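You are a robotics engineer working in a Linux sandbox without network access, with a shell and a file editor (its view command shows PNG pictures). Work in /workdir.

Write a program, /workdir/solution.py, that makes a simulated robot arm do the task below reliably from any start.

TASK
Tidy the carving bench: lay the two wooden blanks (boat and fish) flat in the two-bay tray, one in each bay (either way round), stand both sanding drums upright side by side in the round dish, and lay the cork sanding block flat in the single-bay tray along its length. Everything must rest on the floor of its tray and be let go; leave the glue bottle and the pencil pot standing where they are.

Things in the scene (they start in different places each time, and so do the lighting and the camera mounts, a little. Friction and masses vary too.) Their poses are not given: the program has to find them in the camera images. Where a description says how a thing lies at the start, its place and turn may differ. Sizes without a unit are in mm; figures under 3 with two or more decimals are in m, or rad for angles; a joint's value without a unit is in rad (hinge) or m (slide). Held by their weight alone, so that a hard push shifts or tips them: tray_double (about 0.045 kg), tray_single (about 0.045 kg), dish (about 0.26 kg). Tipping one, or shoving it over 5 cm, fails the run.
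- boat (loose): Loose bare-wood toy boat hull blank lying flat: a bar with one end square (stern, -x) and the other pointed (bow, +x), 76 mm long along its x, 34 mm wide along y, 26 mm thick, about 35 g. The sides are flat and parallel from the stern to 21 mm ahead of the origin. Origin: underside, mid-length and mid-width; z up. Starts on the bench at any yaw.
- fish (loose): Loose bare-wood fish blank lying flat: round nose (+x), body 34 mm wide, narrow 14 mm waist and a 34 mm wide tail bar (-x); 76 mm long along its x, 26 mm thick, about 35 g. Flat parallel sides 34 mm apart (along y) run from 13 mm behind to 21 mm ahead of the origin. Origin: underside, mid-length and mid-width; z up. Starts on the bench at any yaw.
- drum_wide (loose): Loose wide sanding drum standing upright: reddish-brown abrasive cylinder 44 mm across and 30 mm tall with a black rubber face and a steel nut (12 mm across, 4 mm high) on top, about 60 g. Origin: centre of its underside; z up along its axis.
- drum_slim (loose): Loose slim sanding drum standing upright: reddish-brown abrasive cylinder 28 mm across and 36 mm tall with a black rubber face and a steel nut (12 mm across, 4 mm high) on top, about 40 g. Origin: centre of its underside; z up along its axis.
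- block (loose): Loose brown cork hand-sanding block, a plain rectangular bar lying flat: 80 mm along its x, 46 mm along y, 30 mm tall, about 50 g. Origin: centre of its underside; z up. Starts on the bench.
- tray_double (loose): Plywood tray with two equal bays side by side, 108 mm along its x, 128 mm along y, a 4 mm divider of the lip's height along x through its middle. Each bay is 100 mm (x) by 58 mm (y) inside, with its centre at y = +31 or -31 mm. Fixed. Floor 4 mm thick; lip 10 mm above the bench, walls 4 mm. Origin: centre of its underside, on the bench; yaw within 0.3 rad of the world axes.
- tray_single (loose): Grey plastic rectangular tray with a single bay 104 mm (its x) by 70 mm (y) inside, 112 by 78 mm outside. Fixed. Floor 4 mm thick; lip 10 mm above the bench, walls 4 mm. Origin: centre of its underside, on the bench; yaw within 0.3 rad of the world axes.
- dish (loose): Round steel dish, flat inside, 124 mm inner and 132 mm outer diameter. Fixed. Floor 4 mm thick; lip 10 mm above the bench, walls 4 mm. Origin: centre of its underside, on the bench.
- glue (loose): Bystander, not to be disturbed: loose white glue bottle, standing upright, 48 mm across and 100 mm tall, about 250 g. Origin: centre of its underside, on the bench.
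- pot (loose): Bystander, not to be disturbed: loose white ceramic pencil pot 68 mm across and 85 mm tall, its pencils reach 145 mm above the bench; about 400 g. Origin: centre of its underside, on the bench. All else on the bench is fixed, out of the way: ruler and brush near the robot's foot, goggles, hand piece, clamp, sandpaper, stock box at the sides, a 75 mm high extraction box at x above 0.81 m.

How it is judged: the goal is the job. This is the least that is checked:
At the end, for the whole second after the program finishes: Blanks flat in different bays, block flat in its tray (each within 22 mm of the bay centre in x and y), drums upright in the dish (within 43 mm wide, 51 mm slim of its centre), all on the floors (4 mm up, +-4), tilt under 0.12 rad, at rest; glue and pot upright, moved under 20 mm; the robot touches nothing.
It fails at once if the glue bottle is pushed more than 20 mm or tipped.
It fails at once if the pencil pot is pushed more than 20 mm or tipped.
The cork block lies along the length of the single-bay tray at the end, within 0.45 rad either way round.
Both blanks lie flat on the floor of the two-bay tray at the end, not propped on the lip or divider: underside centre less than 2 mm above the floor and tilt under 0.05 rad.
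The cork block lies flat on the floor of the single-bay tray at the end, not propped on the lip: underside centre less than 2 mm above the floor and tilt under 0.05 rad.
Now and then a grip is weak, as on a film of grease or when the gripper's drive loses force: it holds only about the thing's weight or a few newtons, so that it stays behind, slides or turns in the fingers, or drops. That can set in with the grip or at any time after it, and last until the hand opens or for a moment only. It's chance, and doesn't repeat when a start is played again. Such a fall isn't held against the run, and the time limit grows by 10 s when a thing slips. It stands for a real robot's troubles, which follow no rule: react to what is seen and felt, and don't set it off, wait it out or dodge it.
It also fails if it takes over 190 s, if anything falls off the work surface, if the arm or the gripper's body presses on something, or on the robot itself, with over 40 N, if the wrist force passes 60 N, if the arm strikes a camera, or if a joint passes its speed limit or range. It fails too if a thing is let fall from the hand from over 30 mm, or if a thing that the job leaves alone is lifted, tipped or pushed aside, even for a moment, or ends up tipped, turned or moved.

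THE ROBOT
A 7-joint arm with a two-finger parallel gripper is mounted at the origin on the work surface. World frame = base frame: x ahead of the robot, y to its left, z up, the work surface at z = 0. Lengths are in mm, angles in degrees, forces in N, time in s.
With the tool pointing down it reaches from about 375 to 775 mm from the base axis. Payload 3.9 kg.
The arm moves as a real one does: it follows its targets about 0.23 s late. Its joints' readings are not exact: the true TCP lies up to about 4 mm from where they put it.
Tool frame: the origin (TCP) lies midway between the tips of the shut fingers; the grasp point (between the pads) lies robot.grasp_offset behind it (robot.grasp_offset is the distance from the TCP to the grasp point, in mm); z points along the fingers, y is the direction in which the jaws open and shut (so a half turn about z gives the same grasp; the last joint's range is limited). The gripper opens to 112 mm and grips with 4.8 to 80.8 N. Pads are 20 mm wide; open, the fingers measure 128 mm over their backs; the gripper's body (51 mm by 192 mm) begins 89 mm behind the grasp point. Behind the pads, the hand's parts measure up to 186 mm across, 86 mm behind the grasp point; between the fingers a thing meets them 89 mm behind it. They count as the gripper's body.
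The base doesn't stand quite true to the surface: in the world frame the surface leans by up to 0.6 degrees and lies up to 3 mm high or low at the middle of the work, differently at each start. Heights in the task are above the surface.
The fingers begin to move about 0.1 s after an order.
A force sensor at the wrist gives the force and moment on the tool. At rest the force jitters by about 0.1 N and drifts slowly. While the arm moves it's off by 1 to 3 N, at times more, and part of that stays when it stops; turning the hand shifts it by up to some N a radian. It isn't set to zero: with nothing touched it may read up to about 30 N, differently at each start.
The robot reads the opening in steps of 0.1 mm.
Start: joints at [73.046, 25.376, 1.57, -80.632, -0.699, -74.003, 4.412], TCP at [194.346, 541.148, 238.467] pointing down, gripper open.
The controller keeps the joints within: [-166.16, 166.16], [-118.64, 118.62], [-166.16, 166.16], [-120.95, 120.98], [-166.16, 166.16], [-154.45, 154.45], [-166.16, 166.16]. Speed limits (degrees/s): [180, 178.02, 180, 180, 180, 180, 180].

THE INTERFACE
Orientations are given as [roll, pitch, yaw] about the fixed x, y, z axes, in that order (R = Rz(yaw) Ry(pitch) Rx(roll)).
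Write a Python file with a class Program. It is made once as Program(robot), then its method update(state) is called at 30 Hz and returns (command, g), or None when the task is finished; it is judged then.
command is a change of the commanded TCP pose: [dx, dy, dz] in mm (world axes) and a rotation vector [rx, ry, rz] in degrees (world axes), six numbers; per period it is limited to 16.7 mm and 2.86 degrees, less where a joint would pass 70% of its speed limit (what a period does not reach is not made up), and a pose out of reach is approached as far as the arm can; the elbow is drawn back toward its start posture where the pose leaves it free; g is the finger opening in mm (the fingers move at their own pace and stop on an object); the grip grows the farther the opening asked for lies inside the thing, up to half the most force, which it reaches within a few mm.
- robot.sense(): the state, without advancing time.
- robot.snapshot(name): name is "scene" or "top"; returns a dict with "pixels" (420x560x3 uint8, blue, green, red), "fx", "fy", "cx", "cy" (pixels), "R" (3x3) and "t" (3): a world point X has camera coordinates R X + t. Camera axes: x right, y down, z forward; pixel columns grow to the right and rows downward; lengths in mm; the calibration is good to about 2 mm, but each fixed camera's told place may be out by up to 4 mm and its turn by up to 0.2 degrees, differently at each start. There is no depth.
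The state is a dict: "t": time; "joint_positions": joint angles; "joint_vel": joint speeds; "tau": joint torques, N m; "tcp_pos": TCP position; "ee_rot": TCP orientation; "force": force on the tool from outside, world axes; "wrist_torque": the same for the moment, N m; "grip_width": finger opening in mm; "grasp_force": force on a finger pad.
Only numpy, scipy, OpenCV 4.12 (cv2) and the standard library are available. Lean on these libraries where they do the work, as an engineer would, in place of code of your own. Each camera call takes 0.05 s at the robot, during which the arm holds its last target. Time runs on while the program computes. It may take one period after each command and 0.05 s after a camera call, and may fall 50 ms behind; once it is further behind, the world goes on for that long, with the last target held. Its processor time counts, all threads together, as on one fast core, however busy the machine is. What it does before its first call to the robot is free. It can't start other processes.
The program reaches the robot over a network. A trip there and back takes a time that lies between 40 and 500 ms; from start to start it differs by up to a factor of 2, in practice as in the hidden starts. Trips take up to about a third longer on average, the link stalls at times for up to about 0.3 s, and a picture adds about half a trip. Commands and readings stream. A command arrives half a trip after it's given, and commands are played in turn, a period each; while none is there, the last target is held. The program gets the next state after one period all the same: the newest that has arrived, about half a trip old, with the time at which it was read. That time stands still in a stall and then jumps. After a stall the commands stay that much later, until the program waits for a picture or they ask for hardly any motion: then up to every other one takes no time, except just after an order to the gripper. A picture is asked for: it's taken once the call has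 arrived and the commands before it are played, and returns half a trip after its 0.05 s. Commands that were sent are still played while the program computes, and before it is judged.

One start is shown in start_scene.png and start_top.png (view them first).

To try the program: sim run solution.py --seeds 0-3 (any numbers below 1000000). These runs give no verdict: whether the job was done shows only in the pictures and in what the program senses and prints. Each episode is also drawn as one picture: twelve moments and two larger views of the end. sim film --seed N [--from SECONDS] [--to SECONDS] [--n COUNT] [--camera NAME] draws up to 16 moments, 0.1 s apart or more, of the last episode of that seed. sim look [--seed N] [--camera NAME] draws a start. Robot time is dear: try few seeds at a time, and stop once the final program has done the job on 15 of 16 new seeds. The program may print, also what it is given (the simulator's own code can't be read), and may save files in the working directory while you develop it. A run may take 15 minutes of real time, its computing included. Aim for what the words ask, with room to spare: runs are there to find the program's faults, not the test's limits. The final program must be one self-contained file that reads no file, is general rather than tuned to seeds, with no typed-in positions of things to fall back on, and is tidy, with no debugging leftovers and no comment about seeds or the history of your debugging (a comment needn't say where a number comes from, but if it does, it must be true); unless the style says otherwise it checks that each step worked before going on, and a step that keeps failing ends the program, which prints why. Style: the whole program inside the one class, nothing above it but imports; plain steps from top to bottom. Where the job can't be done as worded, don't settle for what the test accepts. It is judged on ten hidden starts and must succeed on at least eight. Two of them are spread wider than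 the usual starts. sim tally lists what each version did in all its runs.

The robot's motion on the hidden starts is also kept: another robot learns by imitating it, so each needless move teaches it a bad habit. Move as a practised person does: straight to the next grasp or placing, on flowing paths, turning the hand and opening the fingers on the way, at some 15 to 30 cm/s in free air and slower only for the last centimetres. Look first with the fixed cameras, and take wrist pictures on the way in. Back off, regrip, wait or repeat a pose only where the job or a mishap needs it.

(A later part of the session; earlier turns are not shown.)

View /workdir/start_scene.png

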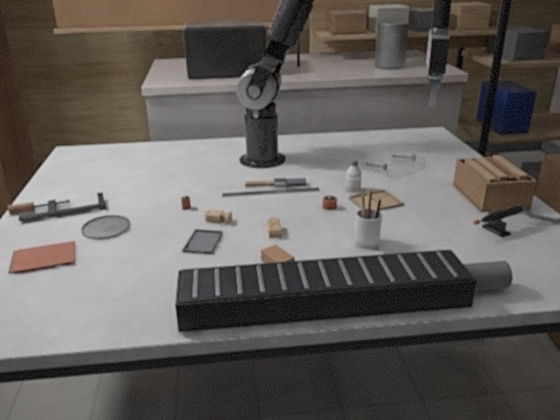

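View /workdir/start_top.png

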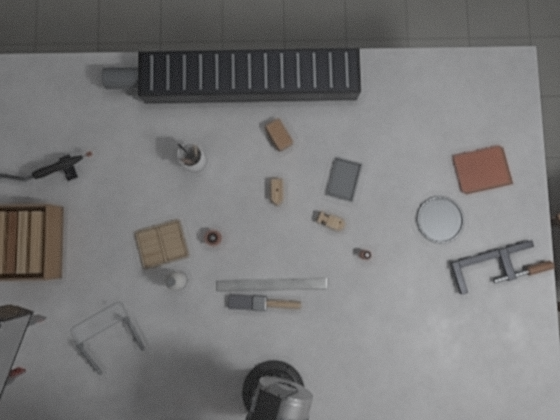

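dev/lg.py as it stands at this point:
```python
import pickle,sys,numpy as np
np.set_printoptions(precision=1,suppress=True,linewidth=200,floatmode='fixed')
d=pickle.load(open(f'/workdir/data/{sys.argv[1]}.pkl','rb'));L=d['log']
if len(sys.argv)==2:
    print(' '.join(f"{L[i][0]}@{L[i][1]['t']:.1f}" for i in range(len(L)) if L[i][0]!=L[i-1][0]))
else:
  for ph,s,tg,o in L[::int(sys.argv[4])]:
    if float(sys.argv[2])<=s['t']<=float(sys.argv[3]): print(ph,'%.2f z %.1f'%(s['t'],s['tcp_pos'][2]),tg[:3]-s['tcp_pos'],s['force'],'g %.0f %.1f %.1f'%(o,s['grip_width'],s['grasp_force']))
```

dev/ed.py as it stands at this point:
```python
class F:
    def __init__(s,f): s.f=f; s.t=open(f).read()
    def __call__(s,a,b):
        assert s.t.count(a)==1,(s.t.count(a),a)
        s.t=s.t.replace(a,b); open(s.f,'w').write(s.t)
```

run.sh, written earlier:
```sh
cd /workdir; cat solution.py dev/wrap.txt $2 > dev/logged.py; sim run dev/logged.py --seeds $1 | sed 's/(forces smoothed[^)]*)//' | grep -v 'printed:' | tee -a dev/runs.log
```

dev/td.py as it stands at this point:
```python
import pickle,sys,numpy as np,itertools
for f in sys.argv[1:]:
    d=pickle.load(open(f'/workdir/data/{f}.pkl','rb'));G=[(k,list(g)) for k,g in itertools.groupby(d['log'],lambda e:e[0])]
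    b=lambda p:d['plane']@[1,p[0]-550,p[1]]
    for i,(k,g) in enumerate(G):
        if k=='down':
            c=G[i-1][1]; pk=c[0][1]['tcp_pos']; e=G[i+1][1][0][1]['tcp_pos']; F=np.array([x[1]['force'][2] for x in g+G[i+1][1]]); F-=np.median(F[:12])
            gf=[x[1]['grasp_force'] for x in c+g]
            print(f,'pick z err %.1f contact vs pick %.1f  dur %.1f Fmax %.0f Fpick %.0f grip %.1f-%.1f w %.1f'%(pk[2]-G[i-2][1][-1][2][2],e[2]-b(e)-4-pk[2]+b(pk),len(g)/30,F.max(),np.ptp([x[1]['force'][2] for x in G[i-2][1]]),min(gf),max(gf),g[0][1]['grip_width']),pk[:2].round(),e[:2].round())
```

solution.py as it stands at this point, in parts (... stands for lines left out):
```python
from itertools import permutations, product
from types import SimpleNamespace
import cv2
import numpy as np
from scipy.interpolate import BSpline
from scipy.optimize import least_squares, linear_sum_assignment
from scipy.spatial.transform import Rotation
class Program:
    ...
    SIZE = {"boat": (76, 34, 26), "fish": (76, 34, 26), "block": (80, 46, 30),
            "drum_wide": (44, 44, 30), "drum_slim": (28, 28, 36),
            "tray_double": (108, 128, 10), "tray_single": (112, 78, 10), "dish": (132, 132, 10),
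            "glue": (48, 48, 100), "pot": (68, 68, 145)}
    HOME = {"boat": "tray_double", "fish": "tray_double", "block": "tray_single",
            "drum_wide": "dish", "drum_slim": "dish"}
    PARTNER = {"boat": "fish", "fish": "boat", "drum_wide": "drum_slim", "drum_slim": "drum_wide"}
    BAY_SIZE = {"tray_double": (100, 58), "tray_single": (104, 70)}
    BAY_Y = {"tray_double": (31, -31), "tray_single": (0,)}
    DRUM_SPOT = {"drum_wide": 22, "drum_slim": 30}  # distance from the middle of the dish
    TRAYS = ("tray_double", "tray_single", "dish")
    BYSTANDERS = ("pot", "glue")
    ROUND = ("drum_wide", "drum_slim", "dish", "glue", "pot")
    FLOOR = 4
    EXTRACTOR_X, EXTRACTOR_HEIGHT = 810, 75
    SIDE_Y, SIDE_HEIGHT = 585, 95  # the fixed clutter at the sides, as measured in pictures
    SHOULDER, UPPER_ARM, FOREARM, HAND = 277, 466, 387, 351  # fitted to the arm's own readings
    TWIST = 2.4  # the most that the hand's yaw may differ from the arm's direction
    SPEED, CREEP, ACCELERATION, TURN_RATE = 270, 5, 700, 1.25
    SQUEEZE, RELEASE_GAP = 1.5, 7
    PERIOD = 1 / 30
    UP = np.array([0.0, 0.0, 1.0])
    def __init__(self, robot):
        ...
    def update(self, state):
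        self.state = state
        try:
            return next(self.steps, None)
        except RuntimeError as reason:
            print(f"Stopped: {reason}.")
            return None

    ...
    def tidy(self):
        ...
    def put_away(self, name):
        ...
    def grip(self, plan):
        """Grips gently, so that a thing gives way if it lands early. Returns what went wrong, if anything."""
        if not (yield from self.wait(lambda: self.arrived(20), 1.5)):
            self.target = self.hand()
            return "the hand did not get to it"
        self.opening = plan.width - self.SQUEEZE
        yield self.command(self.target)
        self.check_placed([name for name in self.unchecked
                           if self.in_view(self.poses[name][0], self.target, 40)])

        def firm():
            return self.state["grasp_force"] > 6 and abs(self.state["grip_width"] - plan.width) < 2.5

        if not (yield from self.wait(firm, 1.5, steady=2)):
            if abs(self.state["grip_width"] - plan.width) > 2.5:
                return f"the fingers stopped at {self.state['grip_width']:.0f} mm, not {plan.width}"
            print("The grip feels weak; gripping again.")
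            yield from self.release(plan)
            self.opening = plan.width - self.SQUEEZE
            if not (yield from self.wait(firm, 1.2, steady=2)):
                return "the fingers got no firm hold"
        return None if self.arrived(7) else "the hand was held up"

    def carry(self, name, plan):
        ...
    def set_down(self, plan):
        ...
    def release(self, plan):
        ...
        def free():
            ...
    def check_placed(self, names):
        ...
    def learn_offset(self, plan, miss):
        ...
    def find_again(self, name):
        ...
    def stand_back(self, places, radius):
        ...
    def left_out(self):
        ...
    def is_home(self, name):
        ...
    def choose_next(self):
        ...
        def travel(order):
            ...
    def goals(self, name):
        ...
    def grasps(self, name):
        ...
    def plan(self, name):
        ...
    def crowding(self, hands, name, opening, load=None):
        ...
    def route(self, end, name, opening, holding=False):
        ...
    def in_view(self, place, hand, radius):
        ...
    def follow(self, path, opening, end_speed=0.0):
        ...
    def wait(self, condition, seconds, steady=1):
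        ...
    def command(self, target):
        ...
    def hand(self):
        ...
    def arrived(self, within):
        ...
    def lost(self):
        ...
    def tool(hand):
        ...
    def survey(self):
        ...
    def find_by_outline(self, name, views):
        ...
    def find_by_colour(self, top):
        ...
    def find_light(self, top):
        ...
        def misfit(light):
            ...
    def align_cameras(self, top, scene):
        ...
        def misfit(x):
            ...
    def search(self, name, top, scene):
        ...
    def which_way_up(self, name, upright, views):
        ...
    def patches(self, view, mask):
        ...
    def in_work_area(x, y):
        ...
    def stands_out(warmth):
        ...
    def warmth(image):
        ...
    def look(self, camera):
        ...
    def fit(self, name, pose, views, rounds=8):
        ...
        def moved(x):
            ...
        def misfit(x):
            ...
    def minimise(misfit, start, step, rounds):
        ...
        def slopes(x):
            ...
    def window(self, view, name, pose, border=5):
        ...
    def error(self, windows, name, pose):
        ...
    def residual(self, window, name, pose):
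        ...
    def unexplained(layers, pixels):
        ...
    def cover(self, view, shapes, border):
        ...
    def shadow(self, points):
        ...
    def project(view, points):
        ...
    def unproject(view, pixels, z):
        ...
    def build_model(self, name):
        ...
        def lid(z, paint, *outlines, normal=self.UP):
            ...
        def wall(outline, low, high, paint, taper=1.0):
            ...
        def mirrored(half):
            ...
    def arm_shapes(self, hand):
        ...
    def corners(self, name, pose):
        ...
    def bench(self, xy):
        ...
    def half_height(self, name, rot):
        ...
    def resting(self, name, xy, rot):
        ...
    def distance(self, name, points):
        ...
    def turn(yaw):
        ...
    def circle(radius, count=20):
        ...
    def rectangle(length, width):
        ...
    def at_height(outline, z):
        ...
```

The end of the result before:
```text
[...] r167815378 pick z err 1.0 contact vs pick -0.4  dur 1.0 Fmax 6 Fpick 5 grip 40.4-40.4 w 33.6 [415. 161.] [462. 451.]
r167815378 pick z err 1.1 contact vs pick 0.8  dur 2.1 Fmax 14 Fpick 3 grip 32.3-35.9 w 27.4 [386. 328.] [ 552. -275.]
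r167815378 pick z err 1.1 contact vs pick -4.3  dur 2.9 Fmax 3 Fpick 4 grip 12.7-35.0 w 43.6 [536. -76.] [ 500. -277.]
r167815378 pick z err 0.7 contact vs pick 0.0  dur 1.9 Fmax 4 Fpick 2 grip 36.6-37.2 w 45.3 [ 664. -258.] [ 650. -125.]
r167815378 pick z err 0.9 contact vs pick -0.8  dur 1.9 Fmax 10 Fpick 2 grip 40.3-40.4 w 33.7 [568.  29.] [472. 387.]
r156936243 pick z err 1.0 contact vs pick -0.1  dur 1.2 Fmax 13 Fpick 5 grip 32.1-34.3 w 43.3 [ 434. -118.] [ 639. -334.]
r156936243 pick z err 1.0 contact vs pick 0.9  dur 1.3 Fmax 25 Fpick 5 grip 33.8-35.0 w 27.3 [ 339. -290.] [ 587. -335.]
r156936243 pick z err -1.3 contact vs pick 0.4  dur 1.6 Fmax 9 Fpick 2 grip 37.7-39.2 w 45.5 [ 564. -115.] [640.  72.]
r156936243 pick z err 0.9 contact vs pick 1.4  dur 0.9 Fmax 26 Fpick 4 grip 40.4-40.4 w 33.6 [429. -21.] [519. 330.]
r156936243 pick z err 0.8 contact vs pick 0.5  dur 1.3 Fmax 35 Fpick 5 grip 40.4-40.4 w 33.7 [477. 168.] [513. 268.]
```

```bash
cd /workdir; python3 dev/lg.py r159337351; python3 dev/lg.py r159337351 3 8.6 3;python3 dev/lg.py r167815378 9.3 12.5 3; python3 - <<'E'
import pickle,numpy as np
for f in 'r160327422 r159337351 r156936243'.split():
    L=pickle.load(open(f'data/{f}.pkl','rb'))['log'];F=np.array([np.linalg.norm(e[1]['force']-L[0][1]['force']) for e in L]);i=F.argmax();print(f,F[i],L[i][0],L[i][1]['t'],L[i][1]['tcp_pos'],L[i][1]['force']-L[0][1]['force'])
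E
```

View /workdir/pics/film_33_0.png

```text
go@0.0 grip@3.4 carry@4.2 down@5.6 rel@8.0 go@8.3 grip@10.0 carry@10.8 down@12.3 rel@14.3 go@14.6 grip@17.8 carry@18.6 down@20.3 rel@21.2 go@21.6 grip@23.1 carry@23.8 down@26.6 rel@29.3 go@29.6 grip@31.3 carry@32.0 down@33.8 rel@35.4 back@35.6
go 3.02 z 82.6 [ 44.1 -33.0 -48.7] [ 0.7 -5.9 -2.4] g 64 64.0 0.0
go 3.12 z 74.7 [ 28.6 -18.8 -51.8] [ 1.4 -6.4 -2.0] g 64 64.0 0.0
go 3.21 z 67.3 [ 15.3  -9.4 -51.8] [ 2.0 -6.1 -3.6] g 64 64.0 0.0
go 3.32 z 54.9 [  4.7  -3.9 -44.3] [-0.3 -5.1 -2.8] g 64 64.0 0.0
grip 3.42 z 42.5 [ -1.7  -1.8 -33.2] [ 2.0 -4.9 -1.1] g 64 64.0 0.0
grip 3.52 z 29.1 [ -1.2  -1.1 -19.8] [-1.3 -4.5 -3.1] g 32 64.0 0.0
grip 3.62 z 20.7 [ -0.1  -1.3 -11.3] [ 0.5 -5.2 -3.5] g 32 64.0 0.0
grip 3.72 z 14.8 [ 0.6 -1.5 -5.5] [-0.0 -4.7 -2.9] g 32 64.0 0.0
grip 3.82 z 12.2 [ 0.3 -1.0 -2.9] [ 0.3 -4.6 -2.9] g 32 63.1 0.0
grip 3.91 z 11.1 [ 0.0 -0.8 -1.8] [-0.5 -4.7 -2.4] g 32 54.3 0.0
grip 4.02 z 10.1 [ 0.0 -0.5 -0.8] [-0.3 -4.6 -2.4] g 32 41.3 0.0
grip 4.12 z 9.4 [ 0.1 -0.1 -0.0] [-2.6 -5.0 10.1] g 32 33.7 37.0
carry 4.22 z 9.3 [-0.1 -0.2  3.6] [-9.3 -7.7 36.5] g 32 33.7 40.3
carry 4.32 z 9.3 [-0.4 -0.4 14.0] [-6.7 -7.3 29.2] g 32 33.7 40.3
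carry 4.41 z 9.3 [ 1.1  0.4 30.9] [-5.6 -6.1 27.8] g 32 33.7 40.3
carry 4.53 z 9.4 [ 9.3  4.7 42.0] [ 0.9 -3.3  4.2] g 32 33.7 40.3
carry 4.62 z 10.7 [26.8 14.1 44.1] [ 0.4 -4.4 -3.5] g 32 33.7 40.3
carry 4.68 z 15.4 [51.2 27.8 39.6] [ 0.5 -5.4 -3.8] g 32 33.7 40.3
carry 4.81 z 31.8 [73.1 39.7 23.2] [-0.7 -5.4 -1.9] g 32 33.7 40.3
carry 4.91 z 44.4 [87.7 46.1 10.6] [-0.7 -5.5 -3.7] g 32 33.7 40.3
carry 5.03 z 56.0 [89.0 45.4 -1.8] [-0.7 -6.0 -1.4] g 32 33.7 40.3
carry 5.12 z 59.5 [ 83.3  42.0 -10.0] [-0.4 -5.5 -2.2] g 32 33.7 40.3
carry 5.21 z 60.5 [ 66.4  33.0 -23.0] [ 0.3 -4.6 -2.8] g 32 33.7 40.3
carry 5.32 z 60.6 [ 42.6  20.5 -33.4] [-0.6 -5.0 -1.8] g 32 33.7 40.3
carry 5.42 z 58.9 [ 23.6  10.8 -38.7] [ 0.7 -5.1 -3.3] g 32 33.7 40.3
carry 5.52 z 53.5 [ 10.5   4.5 -37.9] [ 0.8 -4.3 -1.1] g 32 33.7 40.3
down 5.62 z 44.4 [  4.4   2.0 -29.6] [ 0.3 -3.9 -2.5] g 32 33.7 40.3
down 5.71 z 35.0 [  3.3   2.2 -20.2] [-0.5 -5.6 -4.0] g 32 33.7 40.3
down 5.82 z 25.7 [  1.8   1.0 -10.9] [-0.2 -5.0 -3.5] g 32 33.7 40.3
down 5.92 z 20.3 [ 1.0  0.3 -5.5] [-0.4 -4.5 -3.2] g 32 33.7 40.3
down 6.02 z 17.9 [ 0.3 -0.2 -3.1] [-0.2 -4.7 -2.8] g 32 33.7 40.3
down 6.12 z 17.1 [-0.3 -0.6 -2.2] [ 0.1 -4.8 -2.5] g 32 33.7 40.3
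down 6.22 z 16.8 [-0.7 -0.9 -2.2] [-0.2 -4.8 -2.3] g 32 33.7 40.3
down 6.32 z 16.7 [-1.0 -1.1 -2.2] [-0.4 -4.9 -2.7] g 32 33.7 40.3
down 6.42 z 16.6 [-1.3 -1.3 -2.2] [-0.3 -4.9 -2.4] g 32 33.7 40.3
down 6.52 z 16.5 [-1.5 -1.4 -2.2] [-0.2 -5.0 -2.5] g 32 33.7 40.3
down 6.62 z 15.9 [-1.0 -1.0 -2.1] [-0.1 -4.8 -2.8] g 32 33.7 40.3
down 6.72 z 15.3 [-0.6 -0.6 -2.0] [-0.2 -5.2 -2.3] g 32 33.7 40.3
down 6.81 z 14.9 [-0.4 -0.5 -2.1] [ 0.2 -4.7 -2.7] g 32 33.7 40.3
down 6.90 z 14.6 [-0.2 -0.4 -2.2] [ 0.2 -4.8 -2.6] g 32 33.7 40.3
down 6.99 z 14.3 [-0.2 -0.3 -2.2] [ 0.3 -4.7 -2.5] g 32 33.7 40.3
down 7.12 z 13.9 [-0.2 -0.3 -2.2] [ 0.1 -4.7 -2.3] g 32 33.7 40.3
down 7.22 z 13.6 [-0.2 -0.3 -2.2] [ 0.3 -4.8 -2.5] g 32 33.7 40.3
down 7.31 z 13.4 [-0.2 -0.4 -2.2] [ 0.1 -5.0 -2.3] g 32 33.7 40.3
down 7.42 z 13.1 [-0.3 -0.4 -2.2] [ 0.0 -5.1 -2.4] g 32 33.7 40.3
down 7.51 z 12.9 [-0.3 -0.4 -2.2] [-0.1 -5.2 -2.2] g 32 33.7 40.3
down 7.62 z 12.7 [-0.3 -0.4 -2.2] [-0.1 -4.9 -2.5] g 32 33.7 40.3
down 7.72 z 12.5 [-0.3 -0.4 -2.2] [ 0.2 -5.0 -2.2] g 32 33.7 40.3
down 7.82 z 12.3 [-0.4 -0.5 -2.2] [ 0.0 -5.0 -2.0] g 32 33.7 40.3
down 7.92 z 11.8 [-0.3 -0.4  0.0] [ 0.1 -5.2  2.9] g 41 33.7 40.3
rel 8.02 z 11.7 [-0.3 -0.4  0.0] [-2.8 -6.8  7.5] g 41 33.7 40.3
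rel 8.12 z 11.7 [-0.5 -0.5  0.0] [-2.0 -6.5  8.0] g 41 33.7 40.3
rel 8.22 z 11.6 [-0.6 -0.6  0.2] [ 0.6 -4.1 -1.7] g 41 34.6 0.0
go 8.28 z 11.2 [-0.3 -0.4  2.5] [-0.3 -5.0 -2.4] g 41 39.1 0.0
go 8.38 z 11.1 [-0.2 -0.4 10.4] [ 0.1 -5.2 -1.8] g 41 40.8 0.0
go 8.52 z 11.0 [-0.4 -0.8 25.6] [-0.1 -5.2 -1.8] g 41 41.0 0.0
go 9.36 z 72.1 [-25.4 -35.6 -42.4] [-0.2 -1.9 -5.8] g 58 58.0 0.0
go 9.44 z 70.5 [-16.7 -21.7 -49.0] [ 0.5 -2.7 -6.4] g 58 58.0 0.0
go 9.56 z 62.0 [ -8.6  -9.6 -46.0] [ 0.3 -3.3 -8.0] g 58 58.0 0.0
go 9.62 z 57.2 [ -6.2  -7.2 -43.6] [-1.1 -2.9 -7.6] g 58 58.0 0.0
grip 9.72 z 47.9 [ -4.6  -4.8 -34.3] [ 0.3 -2.6 -6.6] g 58 58.0 0.0
grip 9.82 z 35.5 [ -3.5  -2.3 -21.9] [ 0.1 -3.2 -8.5] g 58 58.0 0.0
grip 9.97 z 23.4 [-1.3 -0.9 -9.8] [-0.6 -2.8 -7.0] g 26 58.0 0.0
grip 10.05 z 19.2 [-0.8 -0.6 -5.6] [-0.4 -2.0 -7.0] g 26 58.0 0.0
grip 10.17 z 16.2 [-0.3 -0.5 -2.6] [-0.2 -2.3 -7.6] g 26 58.0 0.0
grip 10.23 z 15.4 [-0.1 -0.6 -1.8] [-0.6 -2.5 -7.5] g 26 58.0 0.0
grip 10.36 z 14.7 [ 0.2 -0.9 -1.1] [-0.2 -2.4 -7.5] g 26 48.4 0.0
grip 10.44 z 14.4 [ 0.4 -1.0 -0.8] [-0.4 -2.2 -7.6] g 26 38.4 0.0
grip 10.57 z 14.1 [ 0.2 -0.6 -0.6] [-1.1 -2.1 -4.9] g 26 27.7 10.8
carry 10.66 z 14.1 [ 0.0 -0.6  3.0] [-2.4 -2.5  2.6] g 26 27.4 35.7
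carry 10.77 z 13.9 [-0.1 -0.8 13.7] [-0.6 -2.2 -7.8] g 26 27.4 30.3
carry 10.84 z 13.6 [ 1.1 -3.5 29.8] [-0.4 -2.4 -7.1] g 26 27.9 2.2
carry 10.97 z 13.3 [  4.5 -15.5  38.7] [-0.5 -2.2 -7.6] g 26 28.0 0.9
carry 11.05 z 13.3 [ 10.1 -36.9  41.2] [-0.4 -2.2 -7.7] g 26 28.0 0.9
carry 11.17 z 17.6 [ 18.9 -60.9  37.3] [-0.8 -1.5 -8.3] g 26 28.0 0.9
carry 11.27 z 28.4 [ 26.8 -85.2  26.6] [-0.9 -1.2 -8.0] g 26 27.9 0.9
rel 11.37 z 41.0 [ 28.4 -99.3  14.0] [-1.6 -2.6 -7.7] g 35 26.9 0.0
rel 11.47 z 50.3 [ 21.7 -89.6   4.7] [ 0.2 -0.7 -6.5] g 35 26.6 0.0
rel 11.56 z 54.0 [ 16.3 -70.7   1.0] [ 0.1 -1.8 -7.1] g 35 26.5 0.0
rel 11.65 z 55.7 [ 11.2 -48.0  -0.7] [-0.4 -2.5 -8.0] g 35 26.5 0.0
rel 11.74 z 56.5 [  5.5 -26.5  -1.5] [ 0.3 -2.2 -6.6] g 35 27.9 0.0
back 11.85 z 56.9 [  1.3 -11.2   1.6] [ 0.4 -3.8 -6.8] g 35 34.1 0.0
back 11.96 z 56.5 [ 1.9 -1.9 10.3] [-0.3 -2.2 -6.7] g 35 34.9 0.0
back 12.05 z 56.0 [ 9.6 11.4 14.2] [-0.1 -2.3 -7.4] g 35 34.9 0.0
back 12.15 z 55.8 [21.7 29.6 17.0] [-0.1 -1.9 -7.8] g 35 35.0 0.0
back 12.25 z 56.7 [35.7 50.9 23.3] [ 0.1 -2.3 -8.1] g 35 35.0 0.0
back 12.32 z 58.5 [50.3 71.5 31.2] [-0.0 -2.2 -7.7] g 35 35.0 0.0
back 12.43 z 63.7 [59.8 85.6 33.6] [-1.2 -2.0 -7.7] g 35 35.0 0.0
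r160327422 38.18489562313113 carry 13.2417 [ 601.30269686 -276.22019839   10.57410818] [-6.8592252   6.59215032 36.98081716]
r159337351 40.10873221755003 carry 4.2167 [418.29605862 381.32229363   9.25754787] [-9.96304639 -2.5871422  38.76538149]
r156936243 36.102066435130304 rel 34.7833 [513.43550779 268.024048    14.24127472] [-9.04178188 -1.63660913 34.91313352]
```

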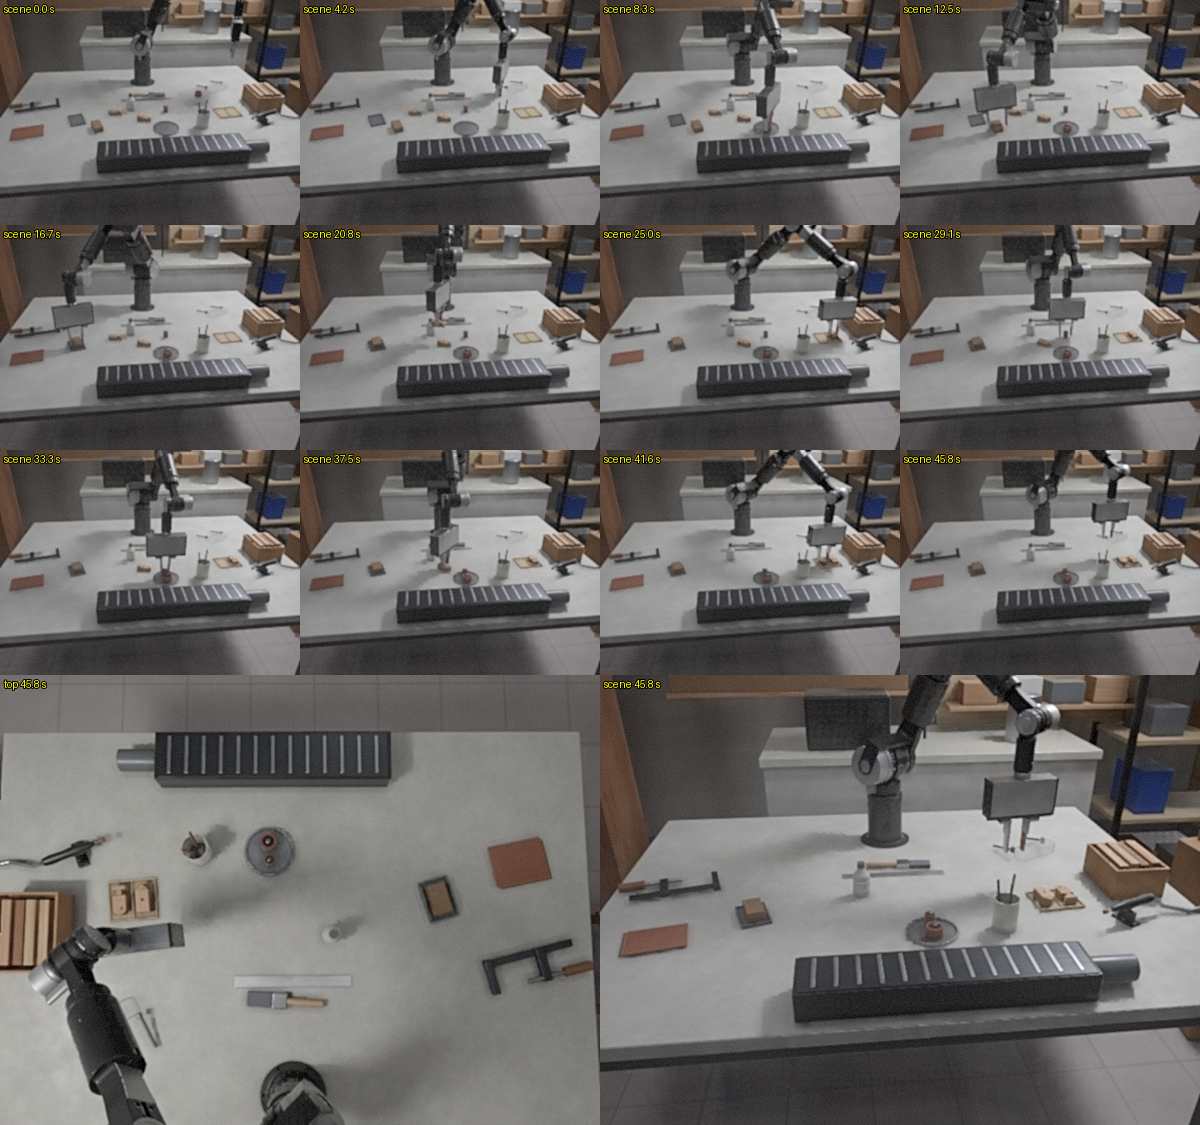

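```bash
cd /workdir; python3 - <<'E'
import sys; sys.path.insert(0,'dev')
from ed import F
r=F('solution.py')
r("= 1.5, 7","= 0.7, 7")
r("self.arrived(20), 1.5","self.arrived(7), 1.5")
r('''            self.opening = plan.width - self.SQUEEZE
            if not''','''            self.opening = plan.width - 2 * self.SQUEEZE
            if not''')
r('''        return None if self.arrived(7) else "the hand was held up"''','''        return None''')
r=F('dev/wrap.txt'); r("or s.tries[n]:","or s.tries[n]>1:")
r=F('dev/td.py'); r("for x in G[i-2][1]])","for x in G[i-2][1]+c[:15]])")
E
cat > dev/x_early.txt <<'E'
_Q=Program
class Program(_Q):
    def plan(s,n):
        p=super().plan(n); p.pick[2]+=4; p.place[2]-=1; return p
E
cat > dev/x_tip.txt <<'E'
_Q=Program
class Program(_Q):
    tip=None
    def goals(s,n):
        if s.tip!=n: return super().goals(n)
        return [s.resting(n,s.poses[n][0][:2],s.turn(a)@s.poses[n][1]@Rotation.from_euler('x',r,degrees=True).as_matrix()@s.turn(b)) for a in np.arange(12)*np.pi/6 for r in(90,-90) for b in (np.arange(12)*np.pi/6 if n in s.ROUND else [0])]
    def survey(s):
        if not s.empty: super().survey()
    def tidy(s):
        s.survey()
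        for n in s.HOME:
            s.tip=n; yield from s.put_away(n); s.tip=None; s.unchecked.pop(n,None); print('  TRUE',n,s.poses[n][0],s.poses[n][1][2],s.poses[n][1][:,2]); s.astray=[]
            yield from s.find_again(n); print('  top face ->',s.poses[n][1][:,2])
        yield from super().tidy()
E
bash dev/run.sh 4-5 dev/x_early.txt | tee /tmp/o; python3 dev/td.py $(grep -o 'END r[0-9]*' /tmp/o | cut -c5-);  bash dev/run.sh 6,16 dev/x_tip.txt
```

```text
seed 4: ran (40.82 s, 1.09 s of it while the program computed)
  peaks : {'wrist_N': 37.89, 'joint_speed': 0.67}
    0.0 plan block cost 5.1 crowd 0.0 w 80 o 110 [422.2 437.8  11.8  24.3   0. ] [ 641.5 -266.3   14.9  105.6   -0. ]
      miss [-8.1  7. ] match 0.79 off [ 5.9 -1.4]
      miss [2.7 2.3] match 0.58 off [ 5.4 -3.4]
    29.2 plan boat cost 28.1 crowd 20.7 w 34 o 64 [480.2 294.6  14.1  54.3 -30. ] [605.  -41.   17.5 -12.5 -30. ]
      miss [0.6 3. ] match 0.63 off [ 5.5 -3.7]
    The bench is tidy.
    END r273723170 boat [  0.9 -28.2] -1d m0.83 | fish [ 2.9 34.9] -1d m0.75 | block [-2.8  6.9] 0d m0.90 | drum_wide r23 m0.77 | drum_slim r31 m0.72
seed 5: ran (42.07 s, 1.03 s of it while the program computed)
  peaks : {'wrist_N': 36.14, 'joint_speed': 0.51}
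    17.6 plan block cost 4.5 crowd 0.0 w 80 o 110 [ 442.7 -386.3    7.    -9.     0. ] [ 641.8 -141.7   12.2  -76.9   -0. ]
    The bench is tidy.
    END r270212658 boat [-1.  31.1] -3d m0.89 | fish [  1.6 -32.8] 0d m0.78 | block [1.5 2.7] 0d m0.92 | drum_wide r21 m0.87 | drum_slim r32 m0.82
seed 4 drawn, picture: /workdir/pics/film_35_4.png
seed 5 drawn, picture: /workdir/pics/film_35_5.png
2 run
r273723170 pick z err -0.7 contact vs pick 0.6  dur 0.6 Fmax 15 Fpick 27 grip 14.0-17.0 w 79.7 [422. 438.] [ 642. -267.]
r273723170 pick z err -0.8 contact vs pick -1.4  dur 0.7 Fmax 40 Fpick 9 grip 22.2-22.6 w 33.8 [ 365. -259.] [621.  19.]
r273723170 pick z err -1.8 contact vs pick -1.5  dur 0.7 Fmax 18 Fpick 5 grip 14.2-14.7 w 27.7 [522. -97.] [644. 296.]
r273723170 pick z err 0.4 contact vs pick -0.9  dur 0.5 Fmax 8 Fpick 8 grip 12.9-13.9 w 43.6 [383. 240.] [592. 292.]
r273723170 pick z err 3.1 contact vs pick 1.0  dur 1.0 Fmax 8 Fpick 6 grip 16.3-25.9 w 33.9 [490. 292.] [615. -44.]
r270212658 pick z err -0.9 contact vs pick 0.0  dur 0.6 Fmax 38 Fpick 23 grip 21.1-21.6 w 33.8 [ 393. -288.] [510. 508.]
r270212658 pick z err 0.8 contact vs pick -0.1  dur 0.6 Fmax 24 Fpick 6 grip 12.9-14.0 w 27.7 [424. 186.] [684. 167.]
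r270212658 pick z err 0.8 contact vs pick 0.4  dur 0.5 Fmax 29 Fpick 3 grip 13.8-14.9 w 79.7 [ 443. -387.] [ 643. -141.]
r270212658 pick z err 0.5 contact vs pick 0.2  dur 0.5 Fmax 15 Fpick 8 grip 11.9-13.0 w 43.6 [ 484. -245.] [632. 165.]
r270212658 pick z err 0.4 contact vs pick -0.2  dur 0.6 Fmax 36 Fpick 3 grip 17.0-20.9 w 33.8 [471. -77.] [494. 447.]
seed 6: ran (116.21 s, 6.1 s of it while the program computed)
  peaks : {'wrist_N': 59.36, 'joint_speed': 0.69}
    0.0 plan boat cost 47.1 crowd 0.0 w 76 o 106 [ 391.7 -162.3   13.7   46.5   45. ] [ 391.2 -163.2   17.7   76.5  -45. ]
    The grip feels weak; gripping again.
      TRUE boat [ 391.3 -162.7   17.1] [0. 1. 0.] [-0.2 -1.   0. ]
      search boat 13.1 (array([ 376.4, -158.9,   17.2]), array([0., 1., 0.]))
      top face -> [0.2 1.  0. ]
    13.1 plan fish cost 84.4 crowd 37.0 w 76 o 106 [418.3 263.9  14.7  56.9  45. ] [418.3 263.   18.7 116.9 -45. ]
      TRUE fish [418.  263.5  18.1] [0. 1. 0.] [ 0.5 -0.9  0. ]
      search fish 24.5 (array([419.2, 266.2,  18.1]), array([ 0., -1.,  0.]))
      top face -> [-0.4  0.9  0. ]
    24.5 plan block cost 10.3 crowd 0.0 w 80 o 110 [ 557.7 -181.2   13.    52.9  -45. ] [ 555.9 -183.5   21.    52.9   45. ]
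      TRUE block [ 556.8 -182.3   22.4] [0. 1. 0.] [0.6 0.8 0. ]
      search block 36.3 (array([ 554.8, -181.3,   22.4]), array([ 0., -1.,  0.]))
      top face -> [0.6 0.8 0. ]
    36.3 plan drum_wide cost 6.4 crowd 0.0 w 44 o 74 [ 430.7 -405.7   12.9   30.   -45. ] [ 428.2 -407.1   28.    29.4   45. ]
      TRUE drum_wide [ 429.5 -406.4   29.4] [-0.9 -0.5  0. ] [0.9 0.5 0. ]
      search drum_wide 46.5 (array([ 428.3, -405.1,   21.4]), array([0., 1., 0.]))
      top face -> [0.9 0.5 0. ]
    46.5 plan drum_slim cost 7.4 crowd 0.0 w 28 o 58 [449.1 101.8  18.1 -30.   45. ] [449.8 101.1  19.2 -56.2 -45. ]
      TRUE drum_slim [449.5 101.5  19.7] [ 0.9 -0.5  0. ] [-0.6  0.8  0. ]
      search drum_slim 59.0 (array([445.7, 100.2,  14.6]), array([0., 1., 0.]))
      top face -> [ 0.6 -0.8  0. ]
    59.0 plan fish cost 50.6 crowd 1.2 w 76 o 106 [419.8 267.9  18.6 -65.6 -45. ] [ 568.6 -344.8   16.5   89.6   45. ]
    66.8 plan block cost 11.9 crowd 1.3 w 80 o 110 [ 554.1 -181.8   21.    53.1   45. ] [667.4 -25.9  16.9 102.6 -45. ]
    block: the hand did not get to it; taking another look.
      search block 71.7 (array([ 554.3, -183.1,   22.4]), array([ 0., -1.,  0.]))
    71.7 plan block cost 11.4 crowd 1.3 w 80 o 110 [ 553.1 -184.2   21.    54.5   45. ] [667.4 -25.9  16.9 102.6 -45. ]
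    block: the hand did not get to it; taking another look.
      search block 77.2 (array([ 553.6, -183.1,   22.4]), array([ 0., -1.,  0.]))
    77.2 plan block cost 11.6 crowd 1.3 w 80 o 110 [ 553.6 -181.2   21.    54.   -45. ] [668.1 -28.7  16.9 102.6  45. ]
    83.4 plan boat cost 50.9 crowd 1.4 w 76 o 106 [ 376.5 -158.4   17.7   77.8   45. ] [ 568.2 -406.8   16.3  -90.4  -45. ]
    fish: not seen lying in its place; taking another look.
      miss [-6.3  1.1] match 0.88 off [3.9 1.3]
      astray fish 85.8 [-0.3 29.5 12.1] 0.41
    The grip feels weak; gripping again.
    boat: the fingers got no firm hold; taking another look.
      search boat 91.0 (array([ 370. , -177.2,   17.2]), array([0., 1., 0.]))
      search fish 91.0 (array([ 552.7, -327.7,   16.1]), array([0., 0., 1.]))
    91.0 plan fish cost 0.8 crowd 0.0 w 34 o 64 [ 553.5 -327.5   13.1   -0.9    0. ] [ 565.2 -343.4   13.    -0.6   -0. ]
    fish: the fingers stopped at 40 mm, not 34; taking another look.
      search fish 98.6 (array([ 553.9, -322.5,   16.1]), array([0., 0., 1.]))
    98.6 plan fish cost 0.2 crowd 0.0 w 34 o 64 [ 555.1 -321.8   13.1   -1.1    0. ] [ 565.8 -337.1   13.    -0.9   -0. ]
    fish: the fingers stopped at 39 mm, not 34; taking another look.
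      search fish 106.2 (array([ 553.6, -318.7,   16.1]), array([0., 0., 1.]))
    106.2 plan fish cost 0.2 crowd 0.0 w 34 o 64 [ 554.8 -318.4   13.1   -1.1    0. ] [ 566.5 -336.    13.    -0.8   -0. ]
    fish: the fingers stopped at 39 mm, not 34; taking another look.
      search fish 112.8 (array([ 553.3, -316.2,   16.1]), array([0., 0., 1.]))
    Stopped: the fish is not in its place after five tries.
    END r360228762 boat [-198.7  187. ] 11d m0.92 | fish [-12.3  49.2] -1d m0.80 | block [-4.1  2.1] -2d m0.90 | drum_wide r678 m0.96 | drum_slim r263 m0.93
seed 16: ran (86.85 s, 2.73 s of it while the program computed)
  peaks : {'wrist_N': 16.27, 'joint_speed': 0.69}
    0.0 plan boat cost 47.7 crowd 0.0 w 76 o 106 [ 465.9 -212.9   13.4    4.7   45. ] [ 464.9 -213.3   17.4   34.7  -45. ]
      TRUE boat [ 465.3 -212.9   16.9] [0. 1. 0.] [-0.8 -0.6  0. ]
      search boat 11.9 (array([ 453.1, -211.4,   13. ]), array([0., 0., 1.]))
      top face -> [0. 0. 1.]
    11.9 plan fish cost 47.3 crowd 0.0 w 76 o 106 [495.4 202.5  12.8  90.  -45. ] [495.4 203.6  16.8  90.   45. ]
      TRUE fish [495.4 203.   16.3] [ 0. -1.  0.] [-0.  1.  0.]
      search fish 22.1 (array([491.3, 204.7,  16.3]), array([0., 1., 0.]))
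      top face -> [ 0. -1.  0.]
    22.1 plan block cost 11.9 crowd 0.0 w 80 o 110 [597.4 351.4  12.  133.5  45. ] [597.8 352.9  20.   13.5 -45. ]
      TRUE block [596.4 352.5  21.5] [0. 1. 0.] [-1.  -0.2  0. ]
      search block 30.9 (array([594.5, 353. ,  21.5]), array([0., 1., 0.]))
      top face -> [1.  0.2 0. ]
    30.9 plan drum_wide cost 7.5 crowd 0.0 w 44 o 74 [464.5  33.6  13.2  90.  -45. ] [464.7  30.7  20.2  99.9  45. ]
    drum_wide: the hand did not get to it; taking another look.
      TRUE drum_wide [464.5  32.2  14.7] [0. 0. 1.] [0. 0. 1.]
      search drum_wide 37.1 (array([464.6,  32.4,  14.7]), array([0., 0., 1.]))
      top face -> [0. 0. 1.]
    37.1 plan drum_slim cost 6.4 crowd 0.0 w 28 o 58 [ 422.1 -339.5   17.8   90.   -45. ] [ 422.1 -340.4   13.8   85.6   45. ]
      TRUE drum_slim [ 422.1 -340.    14.3] [ 0. -1.  0.] [0.1 1.  0. ]
      search drum_slim 46.8 (array([ 415.2, -339.9,   14.4]), array([0., 1., 0.]))
      top face -> [0. 1. 0.]
    46.8 plan boat cost 2.8 crowd 0.0 w 34 o 64 [ 454.6 -213.    10.   -59.     0. ] [ 444.7 -442.    14.3   -3.1   -0. ]
    The grip feels weak; gripping again.
    boat: the fingers got no firm hold; taking another look.
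      search boat 55.6 (array([ 446.4, -211.2,   13. ]), array([0., 0., 1.]))
    55.6 plan boat cost 1.2 crowd 0.0 w 34 o 64 [ 449.1 -208.7   10.   -60.8    0. ] [ 444.7 -442.    14.3   -3.1   -0. ]
    The grip feels weak; gripping again.
    boat: the fingers got no firm hold; taking another look.
      search boat 63.1 (array([ 452.7, -217.4,   17. ]), array([ 0., -1.,  0.]))
    63.1 plan boat cost 51.2 crowd 1.2 w 76 o 106 [ 451.7 -218.4   17.5   30.1   45. ] [ 441.3 -503.3   17.9  -93.1  -45. ]
    72.2 plan drum_slim cost 6.5 crowd 0.2 w 28 o 58 [ 414.5 -340.    13.9  -92.2  -45. ] [ 622.3 -270.6   20.5  -90.    45. ]
      miss [-6.7  2.6] match 0.73 off [ 4.4 -3.7]
    77.9 plan drum_wide cost 0.4 crowd 0.0 w 44 o 74 [464.6  32.4   9.7 -60.    0. ] [ 659.1 -307.8   12.7  -60.    -0. ]
    Stopped: the hand has no safe way to move the block.
    END r330791367 boat [ -7. -29.] -0d m0.77 | fish [ 12.5 678.4] 2d m0.85 | block [ -5.3 359.1] -73d m0.93 | drum_wide r22 m0.00 | drum_slim r23 m0.64
seed 6 drawn, picture: /workdir/pics/film_37_6.png
seed 16 drawn, picture: /workdir/pics/film_37_16.png
2 run
```

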